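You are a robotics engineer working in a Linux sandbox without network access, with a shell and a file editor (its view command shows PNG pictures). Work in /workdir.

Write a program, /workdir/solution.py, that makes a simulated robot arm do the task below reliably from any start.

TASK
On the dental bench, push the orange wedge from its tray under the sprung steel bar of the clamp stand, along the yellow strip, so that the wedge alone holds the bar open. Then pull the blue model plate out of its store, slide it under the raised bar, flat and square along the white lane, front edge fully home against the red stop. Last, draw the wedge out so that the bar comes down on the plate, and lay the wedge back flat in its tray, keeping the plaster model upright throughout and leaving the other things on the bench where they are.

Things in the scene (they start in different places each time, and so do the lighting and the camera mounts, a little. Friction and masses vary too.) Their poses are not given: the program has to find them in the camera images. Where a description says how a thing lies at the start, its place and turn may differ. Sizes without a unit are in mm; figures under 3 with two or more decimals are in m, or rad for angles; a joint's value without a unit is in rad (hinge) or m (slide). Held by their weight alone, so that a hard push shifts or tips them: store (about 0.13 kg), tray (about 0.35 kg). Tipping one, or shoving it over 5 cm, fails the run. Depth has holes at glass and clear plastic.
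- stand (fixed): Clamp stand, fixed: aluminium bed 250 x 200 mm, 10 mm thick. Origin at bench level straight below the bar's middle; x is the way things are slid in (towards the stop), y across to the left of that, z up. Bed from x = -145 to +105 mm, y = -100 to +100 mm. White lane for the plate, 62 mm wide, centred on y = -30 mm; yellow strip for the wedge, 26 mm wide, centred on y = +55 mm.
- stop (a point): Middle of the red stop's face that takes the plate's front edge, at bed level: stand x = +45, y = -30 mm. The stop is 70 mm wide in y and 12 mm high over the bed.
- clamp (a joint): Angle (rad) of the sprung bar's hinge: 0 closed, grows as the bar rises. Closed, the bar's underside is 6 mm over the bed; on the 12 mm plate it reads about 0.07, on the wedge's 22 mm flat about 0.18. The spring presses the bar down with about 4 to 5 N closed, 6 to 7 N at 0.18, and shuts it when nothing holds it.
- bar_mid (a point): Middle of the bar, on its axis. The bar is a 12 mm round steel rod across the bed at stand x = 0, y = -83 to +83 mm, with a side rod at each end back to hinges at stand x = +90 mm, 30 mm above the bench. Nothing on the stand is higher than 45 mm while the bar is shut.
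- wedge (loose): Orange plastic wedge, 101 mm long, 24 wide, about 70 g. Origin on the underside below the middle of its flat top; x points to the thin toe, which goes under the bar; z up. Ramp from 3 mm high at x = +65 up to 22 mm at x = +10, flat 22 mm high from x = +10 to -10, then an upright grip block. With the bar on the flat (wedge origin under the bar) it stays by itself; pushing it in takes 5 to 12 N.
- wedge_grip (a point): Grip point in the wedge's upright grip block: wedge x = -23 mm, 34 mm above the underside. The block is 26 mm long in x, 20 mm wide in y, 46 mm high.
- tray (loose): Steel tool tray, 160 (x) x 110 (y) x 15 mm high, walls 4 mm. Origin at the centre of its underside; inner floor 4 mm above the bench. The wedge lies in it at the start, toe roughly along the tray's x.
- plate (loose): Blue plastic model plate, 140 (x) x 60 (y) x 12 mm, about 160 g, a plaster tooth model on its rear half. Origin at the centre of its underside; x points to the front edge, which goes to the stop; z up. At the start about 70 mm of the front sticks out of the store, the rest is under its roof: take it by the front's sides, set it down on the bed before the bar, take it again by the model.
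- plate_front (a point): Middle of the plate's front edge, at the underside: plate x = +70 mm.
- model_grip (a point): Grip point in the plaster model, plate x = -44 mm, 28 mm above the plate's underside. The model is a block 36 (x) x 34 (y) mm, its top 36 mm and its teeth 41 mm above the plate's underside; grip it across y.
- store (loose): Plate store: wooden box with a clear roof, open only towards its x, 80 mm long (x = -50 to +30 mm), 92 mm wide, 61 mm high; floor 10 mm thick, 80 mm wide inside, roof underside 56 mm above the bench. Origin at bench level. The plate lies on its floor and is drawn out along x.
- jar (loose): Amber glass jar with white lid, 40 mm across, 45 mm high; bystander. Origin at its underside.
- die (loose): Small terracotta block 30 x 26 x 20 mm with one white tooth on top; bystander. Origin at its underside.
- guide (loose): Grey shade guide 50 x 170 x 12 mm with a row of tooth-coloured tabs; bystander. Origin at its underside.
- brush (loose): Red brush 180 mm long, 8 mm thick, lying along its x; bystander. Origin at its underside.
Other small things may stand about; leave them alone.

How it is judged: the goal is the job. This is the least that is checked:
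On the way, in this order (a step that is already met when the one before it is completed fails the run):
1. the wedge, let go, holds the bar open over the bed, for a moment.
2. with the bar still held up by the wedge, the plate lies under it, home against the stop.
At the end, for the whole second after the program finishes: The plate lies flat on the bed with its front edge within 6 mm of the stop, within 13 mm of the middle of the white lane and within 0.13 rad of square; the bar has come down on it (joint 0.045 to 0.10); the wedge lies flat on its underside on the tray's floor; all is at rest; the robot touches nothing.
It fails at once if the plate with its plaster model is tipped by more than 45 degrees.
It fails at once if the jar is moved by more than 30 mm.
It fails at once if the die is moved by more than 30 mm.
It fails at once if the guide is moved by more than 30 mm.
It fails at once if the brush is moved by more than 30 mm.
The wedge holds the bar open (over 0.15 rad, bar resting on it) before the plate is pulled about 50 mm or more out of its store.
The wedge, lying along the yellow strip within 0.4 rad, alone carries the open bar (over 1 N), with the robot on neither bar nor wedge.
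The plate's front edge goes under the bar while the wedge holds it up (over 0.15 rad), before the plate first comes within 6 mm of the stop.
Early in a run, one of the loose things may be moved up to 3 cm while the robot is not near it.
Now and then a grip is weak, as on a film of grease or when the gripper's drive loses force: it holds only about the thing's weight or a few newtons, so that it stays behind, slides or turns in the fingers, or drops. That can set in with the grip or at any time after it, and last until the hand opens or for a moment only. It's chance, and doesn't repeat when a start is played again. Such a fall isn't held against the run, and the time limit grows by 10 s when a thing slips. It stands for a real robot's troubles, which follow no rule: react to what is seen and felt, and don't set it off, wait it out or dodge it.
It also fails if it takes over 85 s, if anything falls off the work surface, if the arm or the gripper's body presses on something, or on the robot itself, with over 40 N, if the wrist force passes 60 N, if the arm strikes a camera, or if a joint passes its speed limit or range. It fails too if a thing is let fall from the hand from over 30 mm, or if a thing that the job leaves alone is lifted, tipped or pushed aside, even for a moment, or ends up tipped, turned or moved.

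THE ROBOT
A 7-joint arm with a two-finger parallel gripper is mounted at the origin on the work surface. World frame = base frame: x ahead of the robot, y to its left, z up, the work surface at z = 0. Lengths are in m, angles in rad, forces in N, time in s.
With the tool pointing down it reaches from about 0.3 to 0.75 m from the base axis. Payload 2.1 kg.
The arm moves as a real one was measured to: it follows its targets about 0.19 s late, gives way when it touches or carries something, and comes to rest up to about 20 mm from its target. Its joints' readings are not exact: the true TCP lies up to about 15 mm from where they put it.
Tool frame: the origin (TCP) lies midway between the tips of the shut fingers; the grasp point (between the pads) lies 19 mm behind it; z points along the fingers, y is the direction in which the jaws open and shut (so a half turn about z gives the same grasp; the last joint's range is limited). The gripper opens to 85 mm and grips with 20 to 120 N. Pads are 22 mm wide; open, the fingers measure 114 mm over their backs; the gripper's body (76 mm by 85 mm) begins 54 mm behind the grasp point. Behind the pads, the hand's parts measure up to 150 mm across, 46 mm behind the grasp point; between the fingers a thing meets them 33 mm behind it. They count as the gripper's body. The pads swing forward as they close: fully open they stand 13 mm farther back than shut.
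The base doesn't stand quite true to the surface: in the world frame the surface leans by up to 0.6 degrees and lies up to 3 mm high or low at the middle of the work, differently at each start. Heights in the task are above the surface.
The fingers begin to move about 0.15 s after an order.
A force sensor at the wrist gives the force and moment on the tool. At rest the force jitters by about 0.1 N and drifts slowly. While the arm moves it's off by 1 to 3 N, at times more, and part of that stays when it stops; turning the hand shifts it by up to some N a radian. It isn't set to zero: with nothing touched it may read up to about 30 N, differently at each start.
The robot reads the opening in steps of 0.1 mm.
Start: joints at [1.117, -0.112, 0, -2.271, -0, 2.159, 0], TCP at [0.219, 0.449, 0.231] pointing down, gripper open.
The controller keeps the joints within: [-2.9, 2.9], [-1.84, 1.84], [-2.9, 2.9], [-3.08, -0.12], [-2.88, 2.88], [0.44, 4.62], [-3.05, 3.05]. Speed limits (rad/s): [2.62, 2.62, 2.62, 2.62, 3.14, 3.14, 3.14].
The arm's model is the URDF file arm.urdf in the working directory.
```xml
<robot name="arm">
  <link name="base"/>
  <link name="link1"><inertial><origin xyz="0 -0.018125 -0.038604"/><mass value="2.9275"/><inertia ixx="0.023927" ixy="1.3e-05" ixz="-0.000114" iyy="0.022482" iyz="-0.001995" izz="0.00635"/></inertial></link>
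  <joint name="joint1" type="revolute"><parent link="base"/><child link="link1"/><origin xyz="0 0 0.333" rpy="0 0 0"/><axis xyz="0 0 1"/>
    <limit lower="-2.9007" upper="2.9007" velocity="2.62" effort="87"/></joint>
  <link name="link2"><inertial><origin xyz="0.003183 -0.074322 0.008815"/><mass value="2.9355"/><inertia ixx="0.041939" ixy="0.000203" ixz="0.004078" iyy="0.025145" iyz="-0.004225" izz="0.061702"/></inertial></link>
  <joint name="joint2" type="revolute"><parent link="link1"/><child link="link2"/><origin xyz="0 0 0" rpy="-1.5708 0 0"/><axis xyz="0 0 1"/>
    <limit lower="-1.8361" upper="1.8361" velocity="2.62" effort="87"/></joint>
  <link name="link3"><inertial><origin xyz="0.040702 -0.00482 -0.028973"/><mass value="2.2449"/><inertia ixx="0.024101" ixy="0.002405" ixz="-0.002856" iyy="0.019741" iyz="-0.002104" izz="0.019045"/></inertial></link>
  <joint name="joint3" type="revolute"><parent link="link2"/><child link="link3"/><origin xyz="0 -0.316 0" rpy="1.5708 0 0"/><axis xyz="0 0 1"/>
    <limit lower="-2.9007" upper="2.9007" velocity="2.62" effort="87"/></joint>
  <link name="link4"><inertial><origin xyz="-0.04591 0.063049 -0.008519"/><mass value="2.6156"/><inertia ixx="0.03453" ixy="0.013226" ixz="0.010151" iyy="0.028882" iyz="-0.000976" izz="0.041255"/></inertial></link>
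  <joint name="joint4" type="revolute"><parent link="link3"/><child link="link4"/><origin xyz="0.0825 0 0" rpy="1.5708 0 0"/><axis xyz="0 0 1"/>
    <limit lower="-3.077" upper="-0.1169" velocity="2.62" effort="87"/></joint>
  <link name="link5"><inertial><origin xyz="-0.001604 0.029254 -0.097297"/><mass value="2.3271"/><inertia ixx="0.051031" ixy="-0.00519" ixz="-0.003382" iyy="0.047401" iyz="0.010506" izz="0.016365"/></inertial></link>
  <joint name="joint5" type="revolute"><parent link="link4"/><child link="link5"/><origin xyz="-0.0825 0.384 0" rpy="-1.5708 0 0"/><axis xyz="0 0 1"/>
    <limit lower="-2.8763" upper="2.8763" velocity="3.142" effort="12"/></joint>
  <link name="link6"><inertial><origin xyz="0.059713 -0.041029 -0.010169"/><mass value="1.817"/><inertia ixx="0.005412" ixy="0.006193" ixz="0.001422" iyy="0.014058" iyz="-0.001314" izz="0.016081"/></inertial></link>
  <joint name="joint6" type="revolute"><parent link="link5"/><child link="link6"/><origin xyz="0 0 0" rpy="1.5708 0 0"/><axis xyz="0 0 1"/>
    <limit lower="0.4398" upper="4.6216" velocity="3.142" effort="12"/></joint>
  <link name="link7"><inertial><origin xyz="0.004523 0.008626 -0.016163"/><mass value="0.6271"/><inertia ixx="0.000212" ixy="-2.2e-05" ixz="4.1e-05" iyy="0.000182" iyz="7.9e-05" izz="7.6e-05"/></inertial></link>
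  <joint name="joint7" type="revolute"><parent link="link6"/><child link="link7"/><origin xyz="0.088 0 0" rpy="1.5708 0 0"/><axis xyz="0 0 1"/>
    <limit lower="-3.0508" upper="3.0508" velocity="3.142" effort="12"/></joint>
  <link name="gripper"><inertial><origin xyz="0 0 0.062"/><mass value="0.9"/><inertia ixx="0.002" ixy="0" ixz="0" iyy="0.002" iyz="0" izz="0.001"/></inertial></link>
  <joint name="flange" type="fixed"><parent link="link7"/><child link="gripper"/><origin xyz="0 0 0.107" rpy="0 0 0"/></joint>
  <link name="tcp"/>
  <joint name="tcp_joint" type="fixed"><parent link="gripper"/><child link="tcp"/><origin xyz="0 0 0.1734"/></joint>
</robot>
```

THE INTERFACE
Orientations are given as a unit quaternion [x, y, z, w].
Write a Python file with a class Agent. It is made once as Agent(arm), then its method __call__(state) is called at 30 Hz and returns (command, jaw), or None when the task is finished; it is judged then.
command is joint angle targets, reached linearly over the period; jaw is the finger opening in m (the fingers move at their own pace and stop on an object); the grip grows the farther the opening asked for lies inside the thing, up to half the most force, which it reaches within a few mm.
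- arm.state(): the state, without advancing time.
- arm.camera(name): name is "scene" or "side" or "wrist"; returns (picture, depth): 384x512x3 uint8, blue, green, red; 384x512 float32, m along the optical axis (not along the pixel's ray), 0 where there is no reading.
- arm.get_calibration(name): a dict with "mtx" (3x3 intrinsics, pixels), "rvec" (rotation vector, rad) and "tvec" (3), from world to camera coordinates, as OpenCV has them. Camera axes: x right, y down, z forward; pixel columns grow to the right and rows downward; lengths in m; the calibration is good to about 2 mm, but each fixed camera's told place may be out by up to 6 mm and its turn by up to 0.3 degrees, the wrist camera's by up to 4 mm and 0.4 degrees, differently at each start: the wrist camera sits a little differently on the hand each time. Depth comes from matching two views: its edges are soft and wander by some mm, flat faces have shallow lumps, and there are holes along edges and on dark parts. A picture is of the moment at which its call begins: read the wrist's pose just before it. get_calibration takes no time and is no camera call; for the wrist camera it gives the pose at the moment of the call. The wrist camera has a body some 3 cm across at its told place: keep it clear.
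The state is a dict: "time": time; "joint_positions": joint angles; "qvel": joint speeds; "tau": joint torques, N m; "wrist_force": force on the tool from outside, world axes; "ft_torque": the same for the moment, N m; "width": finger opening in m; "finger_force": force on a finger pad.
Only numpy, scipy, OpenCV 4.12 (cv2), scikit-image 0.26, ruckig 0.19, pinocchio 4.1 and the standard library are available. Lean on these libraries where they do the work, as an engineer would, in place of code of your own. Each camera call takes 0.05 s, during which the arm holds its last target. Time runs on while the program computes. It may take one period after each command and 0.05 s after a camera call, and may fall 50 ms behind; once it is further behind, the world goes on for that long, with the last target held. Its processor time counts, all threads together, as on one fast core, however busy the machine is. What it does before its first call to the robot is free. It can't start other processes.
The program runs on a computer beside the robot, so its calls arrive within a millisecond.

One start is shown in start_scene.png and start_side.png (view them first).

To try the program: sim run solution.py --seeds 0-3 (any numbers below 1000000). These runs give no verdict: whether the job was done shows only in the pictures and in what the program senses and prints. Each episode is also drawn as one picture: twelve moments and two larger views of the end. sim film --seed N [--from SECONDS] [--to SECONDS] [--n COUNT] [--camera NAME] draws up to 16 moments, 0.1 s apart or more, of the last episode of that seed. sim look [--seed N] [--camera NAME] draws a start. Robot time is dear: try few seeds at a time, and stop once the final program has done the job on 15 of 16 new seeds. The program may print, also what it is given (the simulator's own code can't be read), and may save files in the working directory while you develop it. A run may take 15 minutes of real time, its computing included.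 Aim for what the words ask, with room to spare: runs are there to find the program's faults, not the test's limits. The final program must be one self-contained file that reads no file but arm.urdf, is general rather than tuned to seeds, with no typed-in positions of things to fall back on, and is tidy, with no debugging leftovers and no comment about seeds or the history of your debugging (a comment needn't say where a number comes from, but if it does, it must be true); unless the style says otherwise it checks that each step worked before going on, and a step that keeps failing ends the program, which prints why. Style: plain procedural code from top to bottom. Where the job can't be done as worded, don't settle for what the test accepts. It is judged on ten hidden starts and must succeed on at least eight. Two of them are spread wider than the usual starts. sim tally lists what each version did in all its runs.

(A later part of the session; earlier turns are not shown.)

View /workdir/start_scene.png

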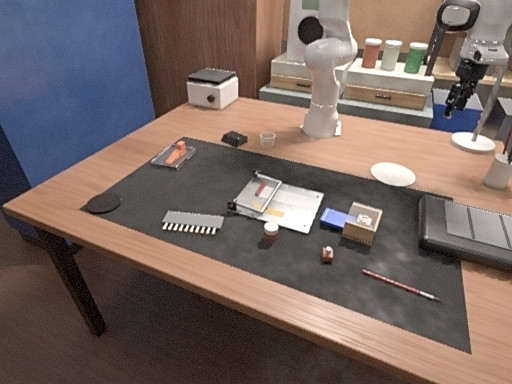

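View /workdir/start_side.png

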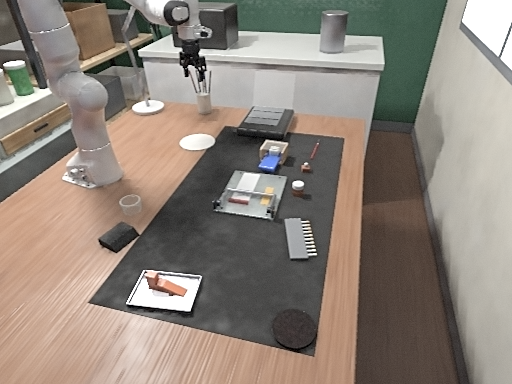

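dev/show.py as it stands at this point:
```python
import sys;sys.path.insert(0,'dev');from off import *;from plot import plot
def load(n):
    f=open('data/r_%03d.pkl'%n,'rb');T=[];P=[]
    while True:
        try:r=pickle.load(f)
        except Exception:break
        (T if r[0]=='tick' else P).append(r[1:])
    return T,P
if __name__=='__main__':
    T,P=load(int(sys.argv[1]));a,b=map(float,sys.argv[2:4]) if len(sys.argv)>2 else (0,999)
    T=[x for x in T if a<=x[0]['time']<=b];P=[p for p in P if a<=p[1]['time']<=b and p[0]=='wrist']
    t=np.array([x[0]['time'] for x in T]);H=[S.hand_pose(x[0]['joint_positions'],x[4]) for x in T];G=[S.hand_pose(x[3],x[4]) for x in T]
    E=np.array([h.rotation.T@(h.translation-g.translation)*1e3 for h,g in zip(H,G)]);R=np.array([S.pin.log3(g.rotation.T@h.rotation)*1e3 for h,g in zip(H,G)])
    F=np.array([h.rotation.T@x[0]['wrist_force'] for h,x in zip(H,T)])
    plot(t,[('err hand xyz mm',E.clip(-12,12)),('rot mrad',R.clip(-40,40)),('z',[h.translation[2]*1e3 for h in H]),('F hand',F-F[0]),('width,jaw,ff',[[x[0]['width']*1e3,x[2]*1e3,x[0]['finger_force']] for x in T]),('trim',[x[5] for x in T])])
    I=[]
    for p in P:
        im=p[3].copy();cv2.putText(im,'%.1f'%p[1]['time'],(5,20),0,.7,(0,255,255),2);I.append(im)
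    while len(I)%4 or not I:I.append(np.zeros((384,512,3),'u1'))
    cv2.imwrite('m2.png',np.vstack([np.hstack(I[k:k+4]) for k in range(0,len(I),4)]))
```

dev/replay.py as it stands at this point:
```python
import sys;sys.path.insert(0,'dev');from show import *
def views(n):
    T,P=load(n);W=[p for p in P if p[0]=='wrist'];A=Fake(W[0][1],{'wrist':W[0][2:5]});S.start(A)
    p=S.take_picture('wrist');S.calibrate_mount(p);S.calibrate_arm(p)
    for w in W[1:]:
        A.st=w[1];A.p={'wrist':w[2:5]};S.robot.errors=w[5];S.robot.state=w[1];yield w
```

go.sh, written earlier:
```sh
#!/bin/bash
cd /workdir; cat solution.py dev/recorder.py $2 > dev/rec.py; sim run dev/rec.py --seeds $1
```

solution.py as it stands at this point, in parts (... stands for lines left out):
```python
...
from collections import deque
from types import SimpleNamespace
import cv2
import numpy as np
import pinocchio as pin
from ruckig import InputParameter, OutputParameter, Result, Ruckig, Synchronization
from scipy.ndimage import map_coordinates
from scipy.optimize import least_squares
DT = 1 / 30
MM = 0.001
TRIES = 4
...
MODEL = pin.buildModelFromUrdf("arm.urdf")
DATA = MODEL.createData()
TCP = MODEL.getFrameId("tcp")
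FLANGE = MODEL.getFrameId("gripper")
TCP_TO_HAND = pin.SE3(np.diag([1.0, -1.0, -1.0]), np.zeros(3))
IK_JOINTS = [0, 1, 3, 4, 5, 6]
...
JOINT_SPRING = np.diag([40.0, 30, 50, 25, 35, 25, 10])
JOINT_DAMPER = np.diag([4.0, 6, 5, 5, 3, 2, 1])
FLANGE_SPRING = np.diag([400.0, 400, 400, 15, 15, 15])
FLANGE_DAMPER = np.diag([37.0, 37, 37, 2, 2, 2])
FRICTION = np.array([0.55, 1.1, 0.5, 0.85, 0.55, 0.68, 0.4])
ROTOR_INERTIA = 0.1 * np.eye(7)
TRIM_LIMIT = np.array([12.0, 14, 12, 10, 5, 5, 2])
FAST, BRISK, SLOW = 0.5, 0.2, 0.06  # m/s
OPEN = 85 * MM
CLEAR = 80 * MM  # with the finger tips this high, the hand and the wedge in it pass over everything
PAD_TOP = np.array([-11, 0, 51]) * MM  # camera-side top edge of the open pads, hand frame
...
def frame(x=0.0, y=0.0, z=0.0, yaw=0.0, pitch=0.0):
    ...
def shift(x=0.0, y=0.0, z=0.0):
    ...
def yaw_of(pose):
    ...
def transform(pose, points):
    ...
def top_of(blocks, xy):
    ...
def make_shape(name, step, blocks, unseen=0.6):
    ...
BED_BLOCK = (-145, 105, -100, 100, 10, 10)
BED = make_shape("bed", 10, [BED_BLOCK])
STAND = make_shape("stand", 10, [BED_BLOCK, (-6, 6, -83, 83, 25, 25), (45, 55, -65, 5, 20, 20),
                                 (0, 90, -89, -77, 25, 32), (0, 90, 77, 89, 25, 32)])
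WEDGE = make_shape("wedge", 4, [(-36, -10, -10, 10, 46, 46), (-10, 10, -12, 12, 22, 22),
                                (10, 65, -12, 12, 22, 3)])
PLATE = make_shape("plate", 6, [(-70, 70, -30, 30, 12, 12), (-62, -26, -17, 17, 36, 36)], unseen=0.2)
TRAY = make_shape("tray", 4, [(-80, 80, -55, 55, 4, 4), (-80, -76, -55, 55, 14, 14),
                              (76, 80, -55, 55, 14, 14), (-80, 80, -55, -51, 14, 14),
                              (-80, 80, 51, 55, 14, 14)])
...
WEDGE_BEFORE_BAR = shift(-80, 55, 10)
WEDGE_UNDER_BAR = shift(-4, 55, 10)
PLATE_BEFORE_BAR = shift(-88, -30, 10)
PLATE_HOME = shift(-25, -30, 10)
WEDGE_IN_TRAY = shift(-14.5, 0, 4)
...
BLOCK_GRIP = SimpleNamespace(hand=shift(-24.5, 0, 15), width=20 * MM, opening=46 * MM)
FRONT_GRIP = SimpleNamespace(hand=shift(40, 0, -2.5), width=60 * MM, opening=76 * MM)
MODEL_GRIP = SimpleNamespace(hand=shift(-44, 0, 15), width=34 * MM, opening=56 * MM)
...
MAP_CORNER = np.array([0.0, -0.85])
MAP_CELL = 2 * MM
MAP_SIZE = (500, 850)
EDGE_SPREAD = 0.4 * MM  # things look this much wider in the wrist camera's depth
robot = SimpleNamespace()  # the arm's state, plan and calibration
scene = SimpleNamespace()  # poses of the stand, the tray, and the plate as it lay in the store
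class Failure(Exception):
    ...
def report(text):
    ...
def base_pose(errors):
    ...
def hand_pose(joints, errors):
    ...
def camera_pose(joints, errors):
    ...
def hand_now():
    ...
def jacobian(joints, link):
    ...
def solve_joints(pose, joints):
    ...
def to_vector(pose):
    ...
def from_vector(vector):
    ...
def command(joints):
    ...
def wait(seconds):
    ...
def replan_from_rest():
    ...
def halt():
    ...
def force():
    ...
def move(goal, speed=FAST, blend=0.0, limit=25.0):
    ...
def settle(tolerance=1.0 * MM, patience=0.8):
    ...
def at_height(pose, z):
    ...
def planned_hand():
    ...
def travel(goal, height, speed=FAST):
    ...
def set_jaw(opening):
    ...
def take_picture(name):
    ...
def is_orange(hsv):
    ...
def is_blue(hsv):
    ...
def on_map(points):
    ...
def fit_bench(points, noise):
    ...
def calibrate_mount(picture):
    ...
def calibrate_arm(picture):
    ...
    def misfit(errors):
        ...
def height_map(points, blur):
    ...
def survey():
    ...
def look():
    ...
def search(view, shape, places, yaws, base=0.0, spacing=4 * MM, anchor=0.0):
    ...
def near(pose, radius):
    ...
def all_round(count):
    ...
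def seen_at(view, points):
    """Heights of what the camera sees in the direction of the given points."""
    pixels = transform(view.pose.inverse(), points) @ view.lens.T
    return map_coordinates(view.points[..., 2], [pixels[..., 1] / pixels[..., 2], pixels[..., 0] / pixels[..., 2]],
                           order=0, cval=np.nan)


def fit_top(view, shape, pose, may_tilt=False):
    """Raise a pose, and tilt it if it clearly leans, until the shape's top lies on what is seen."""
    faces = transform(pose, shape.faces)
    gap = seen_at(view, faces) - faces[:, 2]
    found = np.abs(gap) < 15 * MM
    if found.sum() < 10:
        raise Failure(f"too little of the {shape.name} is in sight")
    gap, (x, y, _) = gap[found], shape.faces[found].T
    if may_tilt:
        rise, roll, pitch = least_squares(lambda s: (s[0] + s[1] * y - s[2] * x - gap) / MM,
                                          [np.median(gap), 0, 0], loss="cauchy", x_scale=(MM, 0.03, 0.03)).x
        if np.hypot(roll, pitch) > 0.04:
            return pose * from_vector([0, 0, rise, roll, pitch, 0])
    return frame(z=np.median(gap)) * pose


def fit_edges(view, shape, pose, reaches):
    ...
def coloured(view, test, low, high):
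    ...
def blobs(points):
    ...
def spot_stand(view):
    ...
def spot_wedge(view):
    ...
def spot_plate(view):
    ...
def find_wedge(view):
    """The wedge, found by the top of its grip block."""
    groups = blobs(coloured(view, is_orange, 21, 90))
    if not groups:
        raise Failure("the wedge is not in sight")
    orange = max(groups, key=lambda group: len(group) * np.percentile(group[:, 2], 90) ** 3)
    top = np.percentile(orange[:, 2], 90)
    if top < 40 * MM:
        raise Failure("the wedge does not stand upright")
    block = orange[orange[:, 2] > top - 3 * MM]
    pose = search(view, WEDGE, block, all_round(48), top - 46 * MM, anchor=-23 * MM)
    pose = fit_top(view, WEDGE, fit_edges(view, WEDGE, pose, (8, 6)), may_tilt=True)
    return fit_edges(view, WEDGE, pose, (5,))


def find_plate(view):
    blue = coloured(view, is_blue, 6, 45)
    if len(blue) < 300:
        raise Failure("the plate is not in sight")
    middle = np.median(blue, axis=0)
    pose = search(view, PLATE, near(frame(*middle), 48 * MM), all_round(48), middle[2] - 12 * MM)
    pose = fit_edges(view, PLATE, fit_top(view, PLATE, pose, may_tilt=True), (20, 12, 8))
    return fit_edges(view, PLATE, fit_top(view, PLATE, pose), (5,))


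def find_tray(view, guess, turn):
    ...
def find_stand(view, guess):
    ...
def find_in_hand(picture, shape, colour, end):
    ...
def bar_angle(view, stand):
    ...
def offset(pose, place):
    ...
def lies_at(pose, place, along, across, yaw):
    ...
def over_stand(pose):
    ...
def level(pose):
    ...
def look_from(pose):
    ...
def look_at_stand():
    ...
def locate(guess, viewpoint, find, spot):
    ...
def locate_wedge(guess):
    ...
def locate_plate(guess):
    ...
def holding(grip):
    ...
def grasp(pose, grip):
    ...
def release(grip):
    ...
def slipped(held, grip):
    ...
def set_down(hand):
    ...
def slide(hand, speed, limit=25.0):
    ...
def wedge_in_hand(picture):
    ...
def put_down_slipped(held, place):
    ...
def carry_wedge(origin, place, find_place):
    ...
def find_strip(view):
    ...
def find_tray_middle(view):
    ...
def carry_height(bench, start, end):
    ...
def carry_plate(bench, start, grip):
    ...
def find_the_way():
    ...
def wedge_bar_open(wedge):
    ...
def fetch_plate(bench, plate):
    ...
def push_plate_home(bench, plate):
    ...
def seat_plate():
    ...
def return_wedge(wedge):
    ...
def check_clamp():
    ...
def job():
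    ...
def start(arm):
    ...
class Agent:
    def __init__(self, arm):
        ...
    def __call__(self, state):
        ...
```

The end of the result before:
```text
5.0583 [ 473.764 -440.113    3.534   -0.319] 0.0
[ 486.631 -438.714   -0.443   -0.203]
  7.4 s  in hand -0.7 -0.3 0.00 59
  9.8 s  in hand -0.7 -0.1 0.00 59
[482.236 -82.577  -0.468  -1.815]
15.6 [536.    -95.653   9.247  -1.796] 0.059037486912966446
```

```bash
cd /workdir; python3 - <<'E'
s=open('solution.py').read()
def rep(a,b):
    global s
    assert a in s,a
    s=s.replace(a,b)
rep('''def fit_top(view, shape, pose, may_tilt=False):
    """Raise a pose, and tilt it if it clearly leans, until the shape's top lies on what is seen."""''','''def fit_top(view, shape, pose, least_tilt=None):
    """Raise a pose until the shape's top lies on what is seen; tilt it too if it leans over `least_tilt`."""''')
rep("    if may_tilt:\n","    if least_tilt:\n")
rep("if np.hypot(roll, pitch) > 0.04:","if np.hypot(roll / 2, pitch) > least_tilt:  # roll is the less well seen")
rep("(8, 6)), may_tilt=True)","(8, 6)), least_tilt=0.07)")
rep("pose, may_tilt=True)","pose, least_tilt=0.03)")
open('solution.py','w').write(s)
E
dev/go.sh 0; python3 dev/show.py 2
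```

View /workdir/m.png

View /workdir/m2.png

```text
seed 0: ran (66.32 s, 0.95 s of it while the program computed)
  peaks (forces smoothed over 0.04 s; joint_speed as a share of its limit): {'wrist_N': 10.98, 'joint_speed': 0.72}
  printed:
    record 2
      8.4 s  in hand 0.2 -0.2 0.00 59
     10.3 s  in hand -0.1 -0.3 0.00 59
     15.2 s  wedge [ 2.29  1.09  0.11 -0.02  0.  ]
     15.2 s  the wedge holds the bar open at 0.17 rad
     21.6 s  in hand 0.3 0.8 0.00 66
     21.6 s  carry height 18
     25.8 s  plate [-6.121e+01 -1.110e+00 -3.000e-02  2.000e-02  0.000e+00]
     32.6 s  plate [ 0.18  1.91 -0.09  0.    0.  ]
     32.6 s  the plate is home against the stop
     36.7 s  in hand -0.3 -0.5 0.00 60
     37.6 s  in hand -0.4 -0.4 0.00 60
     39.6 s  in hand -0.1 -0.5 0.00 60
     42.5 s  wedge [-2.67 -2.52 10.4   0.02  0.13]
     45.4 s  in hand -6.0 0.9 0.00 61
     45.4 s  the grip has slipped by 6 mm and 0.00 rad
     48.4 s  wedge [-10.74   0.19  11.48  -0.     0.14]
     51.3 s  in hand -7.3 1.2 0.08 63
     51.3 s  the grip has slipped by 7 mm and 0.08 rad
     54.9 s  wedge [-17.25  -0.13  15.07   0.04   0.2 ]
     57.8 s  in hand -5.1 4.8 0.04 61
     57.8 s  the grip has slipped by 7 mm and 0.04 rad
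     65.0 s  wedge [-87.39  -0.96  -3.45  -3.04   0.12]
     65.0 s  giving up: the wedge could not be put back in its tray
seed 0 drawn, picture: /workdir/pics/film_13_0.png
1 run
```

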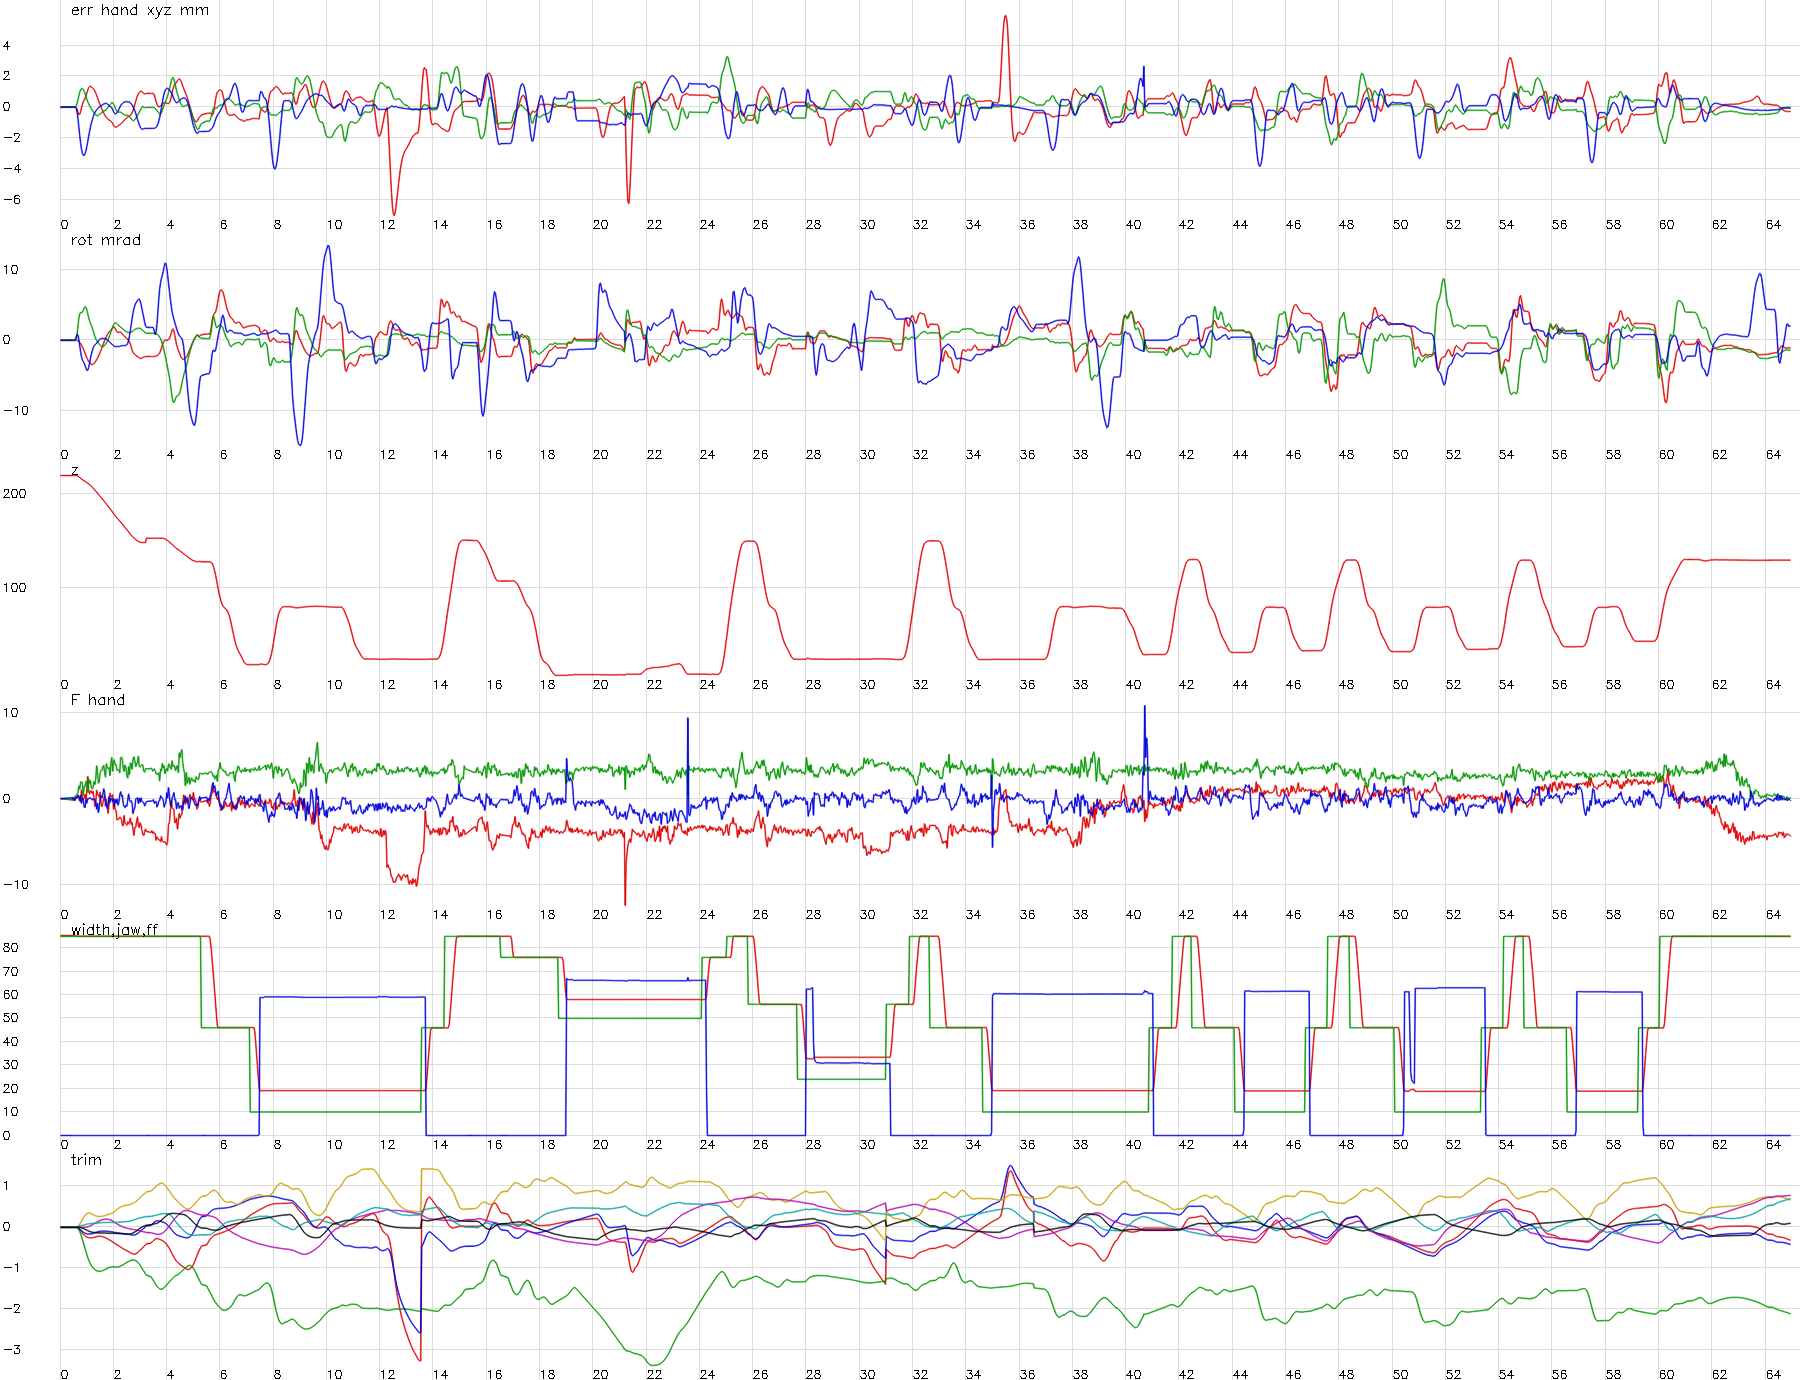

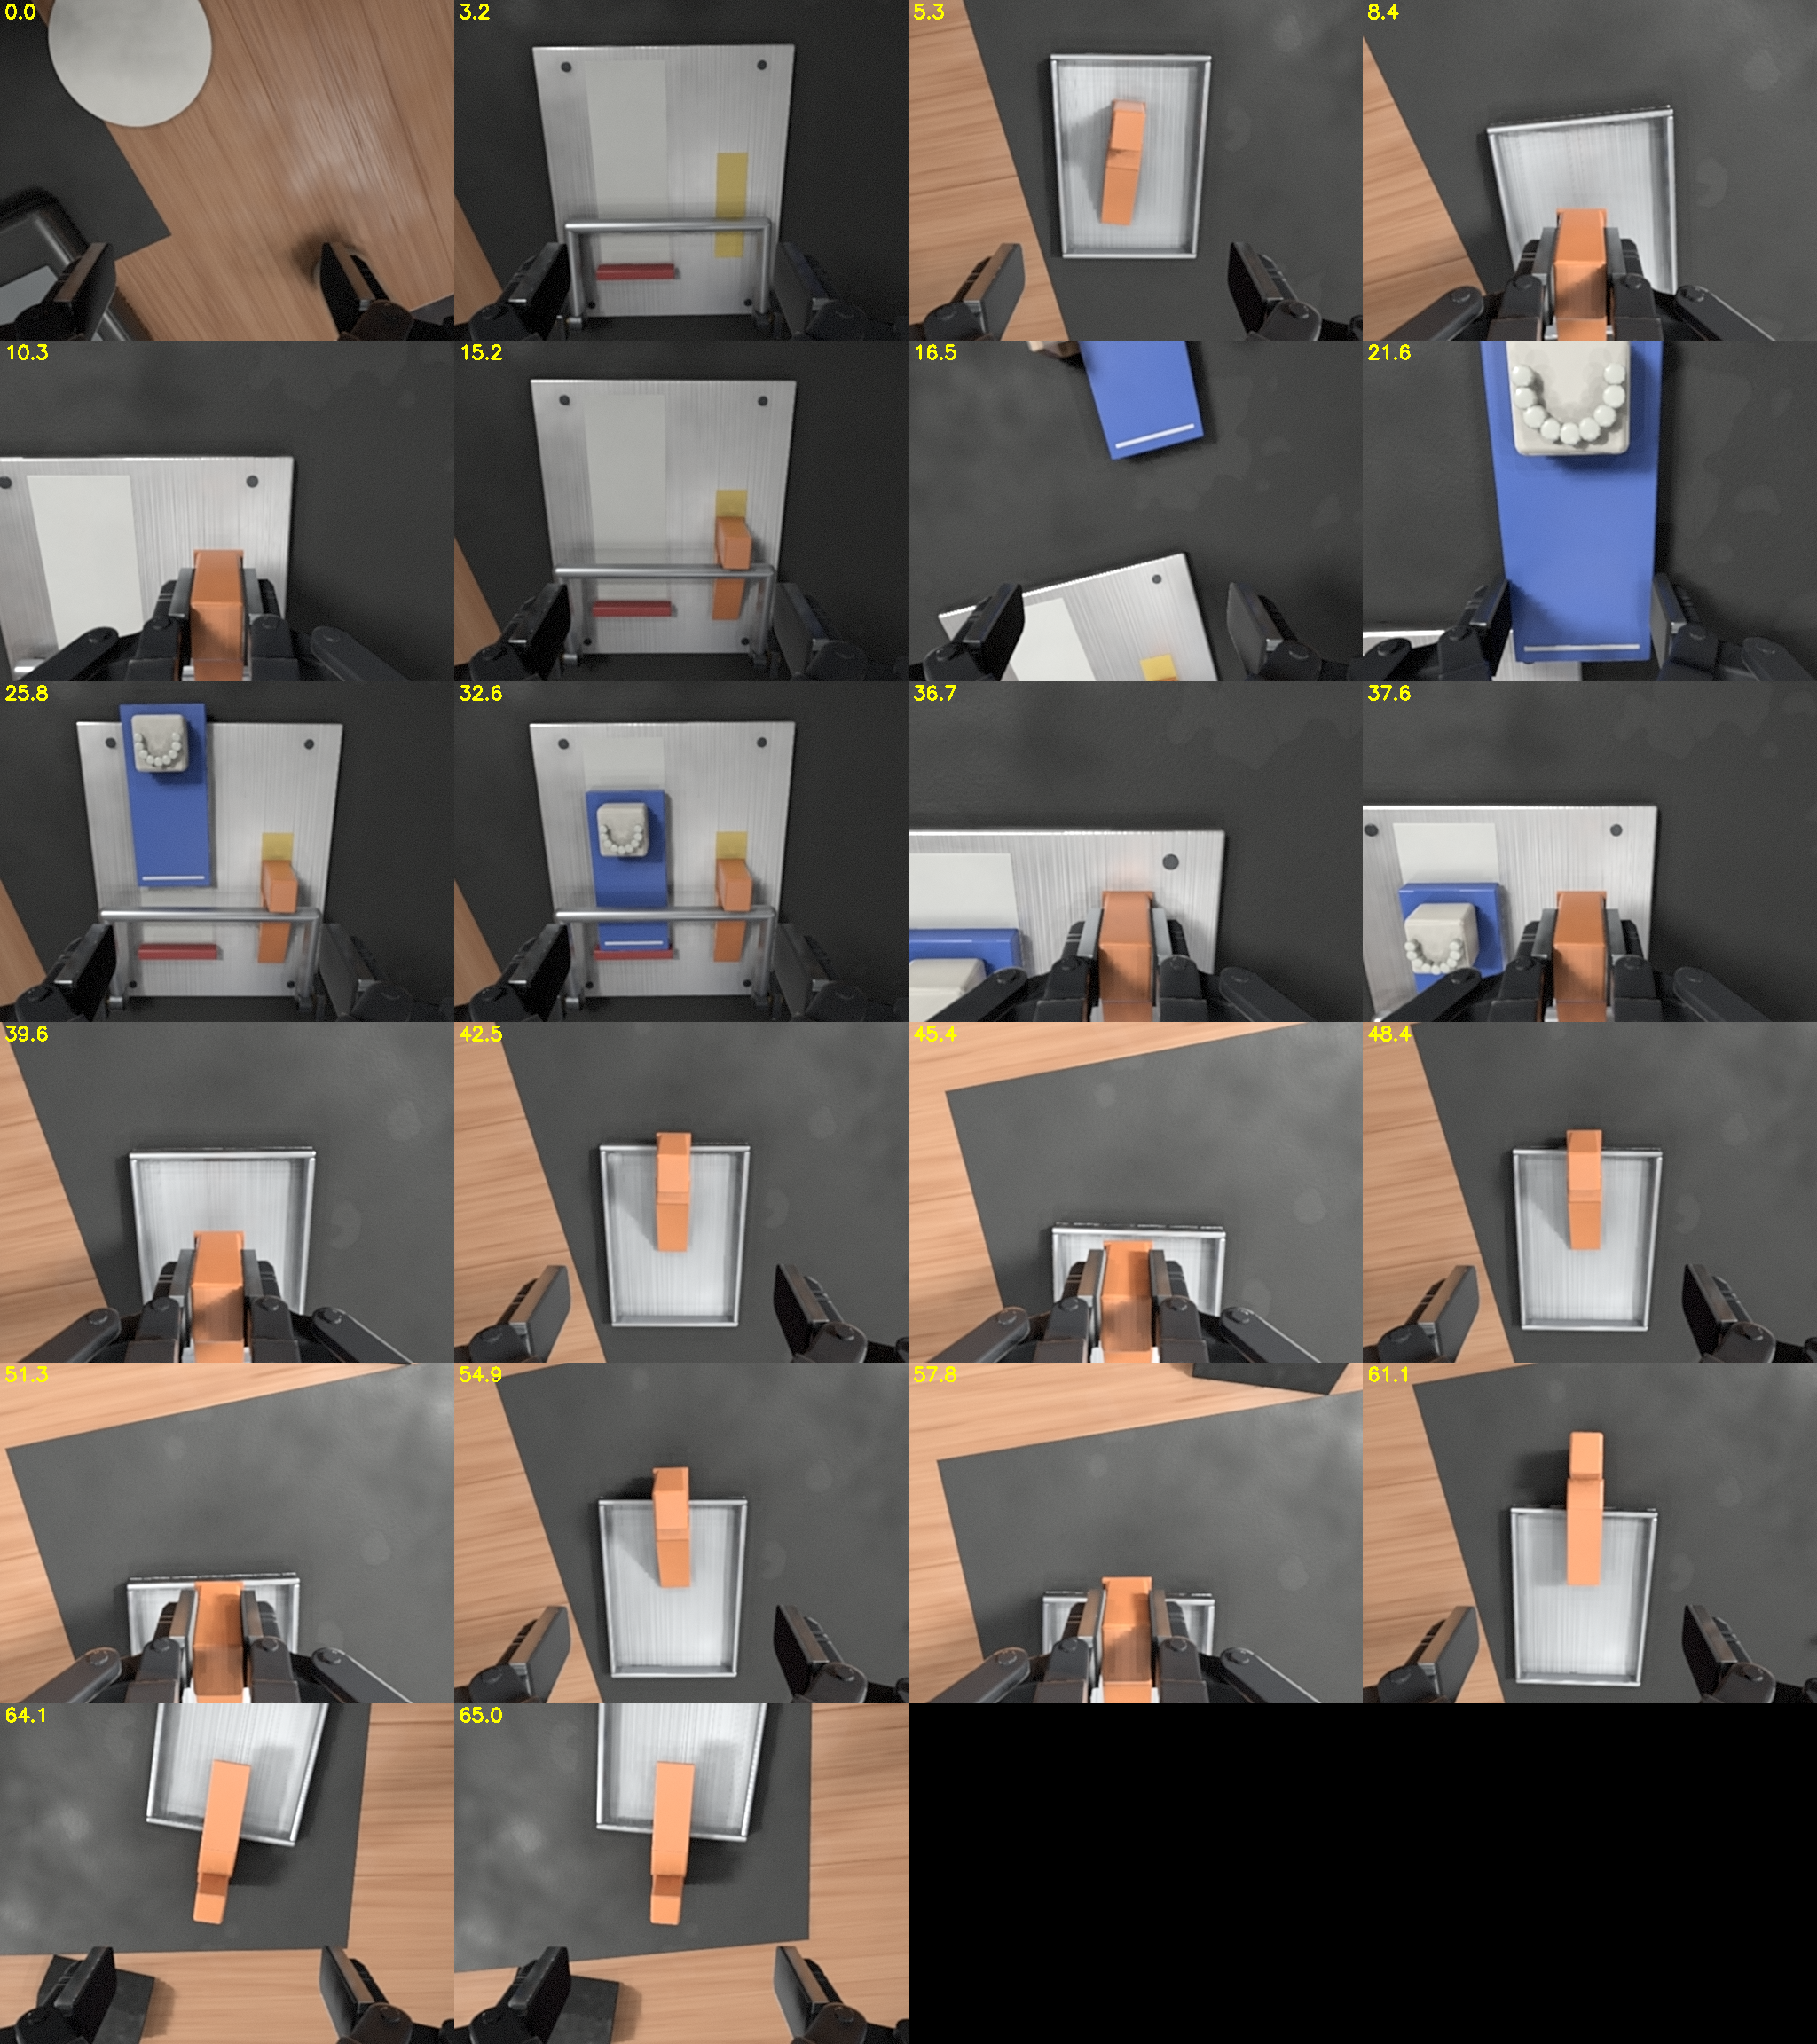

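```bash
cd /workdir; cat > dev/t4.py <<'E'
import sys;sys.path.insert(0,'dev');from replay import *
T,P=load(2);stand=S.frame(.484,-.085,0,-1.82)
for w in views(2):
    t=w[1]['time']
    if 15<t<16:stand=S.find_stand(look(),stand);print('stand',pv(stand))
    if 16<t<17:v=look();pl=S.find_plate(v);print('plate',pv(pl),np.array(S.offset(pl,stand)))
    if 21<t<22:
        v=look();p=S.transform(stand.inverse(),S.transform(v.pose,v.local));b=p[S.is_blue(v.hsv)];b=b[np.isfinite(b[:,0])];print('top z',[np.median(b[abs(b[:,0]-x)<.005,2])*1e3 for x in np.arange(-.22,-.12,.02)],np.percentile(b[:,0],99.5))
for x in T:
    t=x[0]['time']
    if 18.7<t<19.1 or 20.8<t<21.4 or 23.2<t<23.6:
        h=S.hand_pose(x[0]['joint_positions'],x[4]);print('%.2f'%t,np.array(S.offset(h,stand)),h.rotation.T@x[0]['wrist_force'],h.rotation.T@x[0]['ft_torque'],x[0]['width'])
E
python3 dev/t4.py; sim film --seed 0 --from 18 --to 24 --n 12
```

```text
stand [482.888 -81.566  -0.573  -1.816]
plate [654.643 183.354   9.517  -1.845] [-298.691  102.304   10.09    -0.029    0.   ]
top z [np.float64(22.11992811958479), np.float64(22.05772614445909), np.float64(22.1523898913921), np.float64(22.012953963432036), np.float64(21.736759420384452)] -0.13075805321421266
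18.73 [-258.681  102.303    7.954   -0.025    0.001] [ 2.472  2.865 -9.146] [ 0.085 -0.064 -0.028] 0.07603800000000001
18.77 [-258.676  102.304    7.954   -0.025    0.001] [ 2.695  2.691 -9.177] [ 0.102 -0.036 -0.01 ] 0.07603800000000001
18.80 [-258.679  102.299    7.949   -0.025    0.001] [ 2.687  2.705 -9.842] [ 0.087 -0.049 -0.037] 0.07603800000000001
18.83 [-258.683  102.304    7.956   -0.025    0.001] [ 2.578  2.649 -9.086] [ 0.108 -0.046 -0.01 ] 0.07603800000000001
18.87 [-258.681  102.303    7.955   -0.025    0.001] [ 2.566  2.976 -9.28 ] [ 0.112 -0.049 -0.022] 0.074556
18.90 [-258.68   102.3      7.952   -0.025    0.001] [ 2.811  2.856 -9.641] [ 0.086 -0.052 -0.019] 0.07022400000000001
18.93 [-258.679  102.306    7.955   -0.025    0.001] [ 2.775  2.988 -9.447] [ 0.105 -0.061 -0.013] 0.06555
18.97 [-258.675  102.295    7.946   -0.025    0.001] [ 3.206  1.422 -9.563] [-0.061 -0.129 -0.026] 0.060762000000000004
19.00 [-258.684  102.339    7.993   -0.024    0.001] [ 4.019  1.446 -4.486] [-0.456  0.004  0.054] 0.058026
19.03 [-258.749  102.468    8.285   -0.024    0.001] [ 3.643  1.824 -6.274] [-0.223 -0.19   0.029] 0.058026
19.07 [-258.767  102.515    8.387   -0.023    0.   ] [ 3.187  1.969 -6.759] [-0.21  -0.089  0.002] 0.058026
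20.83 [-205.338  100.948    8.572   -0.019    0.001] [  2.735   2.75  -10.068] [ 0.121 -0.039 -0.021] 0.058026
20.87 [-202.572  100.824    8.574   -0.019    0.001] [  2.458   2.999 -10.948] [ 0.107 -0.046 -0.015] 0.058026
20.90 [-199.801  100.71     8.579   -0.019    0.001] [  2.576   2.862 -11.512] [ 0.096 -0.049 -0.023] 0.058026
20.93 [-197.011  100.615    8.596   -0.02     0.001] [  2.882   2.661 -11.469] [ 0.091 -0.065 -0.02 ] 0.058026
20.97 [-194.223  100.538    8.632   -0.02     0.001] [  2.88    3.385 -11.316] [ 0.107 -0.067 -0.009] 0.058026
21.00 [-191.418  100.457    8.656   -0.02     0.001] [  2.942   2.42  -10.74 ] [ 0.1   -0.074 -0.02 ] 0.058026
21.03 [-188.6    100.378    8.674   -0.02     0.001] [  2.493   2.642 -11.097] [ 0.108 -0.096 -0.023] 0.058026
21.07 [-185.772  100.28     8.684   -0.02     0.002] [  2.885   3.267 -11.209] [ 0.124 -0.163 -0.018] 0.058026
21.10 [-182.922  100.129    8.638   -0.021    0.002] [  2.35    3.235 -10.989] [ 0.106 -0.137 -0.011] 0.058026
21.13 [-180.078   99.995    8.577   -0.021    0.002] [  2.062   2.915 -11.261] [ 0.102 -0.148 -0.024] 0.058026
21.17 [-177.276   99.879    8.512   -0.021    0.002] [  2.633   3.249 -10.984] [ 0.098 -0.158 -0.013] 0.058026
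21.20 [-175.602  100.042    8.609   -0.022    0.001] [ -5.87    0.69  -10.702] [-0.635  2.685 -0.276] 0.058026
21.23 [-175.823  100.2      9.01    -0.022    0.004] [ -0.882   3.461 -11.577] [ 0.133  0.882 -0.075] 0.058026
21.27 [-175.895  100.096    9.23    -0.022    0.005] [  0.154   3.14  -11.381] [ 0.185  0.535 -0.038] 0.058026
21.30 [-175.81    99.875    9.342   -0.022    0.005] [  1.087   2.588 -10.745] [ 0.111  0.033 -0.022] 0.058026
21.33 [-175.309   99.639    9.325   -0.021    0.005] [  1.619   2.9   -10.437] [ 0.034 -0.062 -0.021] 0.058026
21.37 [-174.321   99.56     9.233   -0.021    0.004] [ 1.837  2.113 -9.799] [-0.014 -0.09  -0.022] 0.058026
23.22 [-50.06  -29.955  20.28   -0.      0.002] [  3.471   2.613 -10.854] [ 0.09  -0.274 -0.014] 0.058026
23.25 [-48.611 -29.996  20.14   -0.001   0.002] [  3.428   2.767 -10.593] [ 0.09  -0.245 -0.016] 0.058026
23.28 [-47.756 -29.881  19.629  -0.001   0.003] [  3.614   2.036 -10.615] [ 0.032 -0.239 -0.028] 0.058026
23.32 [-47.32  -29.723  18.673  -0.      0.003] [  2.84    3.018 -10.54 ] [ 0.121 -0.189 -0.025] 0.058026
23.35 [-47.158 -29.699  17.275  -0.      0.003] [  2.666   3.2   -10.772] [ 0.143 -0.187 -0.015] 0.058026
23.38 [-47.119 -29.856  15.574  -0.      0.003] [  2.733   2.868 -11.04 ] [ 0.098 -0.144 -0.014] 0.058026
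23.42 [-47.073 -30.091  13.773  -0.      0.003] [  2.488   2.683 -11.226] [ 0.107 -0.156 -0.02 ] 0.058026
23.45 [-47.024 -30.334  12.078  -0.      0.002] [  2.819   2.385 -11.524] [ 0.075 -0.159 -0.018] 0.058026
23.48 [-46.993 -30.502  10.689  -0.      0.002] [  2.391   2.937 -11.879] [ 0.083 -0.149 -0.009] 0.058026
23.52 [-46.974 -30.591   9.72   -0.      0.002] [  2.309   2.55  -11.89 ] [ 0.112 -0.173 -0.021] 0.058026
23.55 [-46.976 -30.592   9.219  -0.      0.002] [ 3.124 -0.058  0.214] [-1.053 -0.305 -0.003] 0.058026
23.58 [-47.011 -30.368   9.328  -0.      0.002] [  2.721   3.467 -10.918] [ 0.097 -0.177 -0.033] 0.058026
picture: /workdir/pics/part_0_0.png
```

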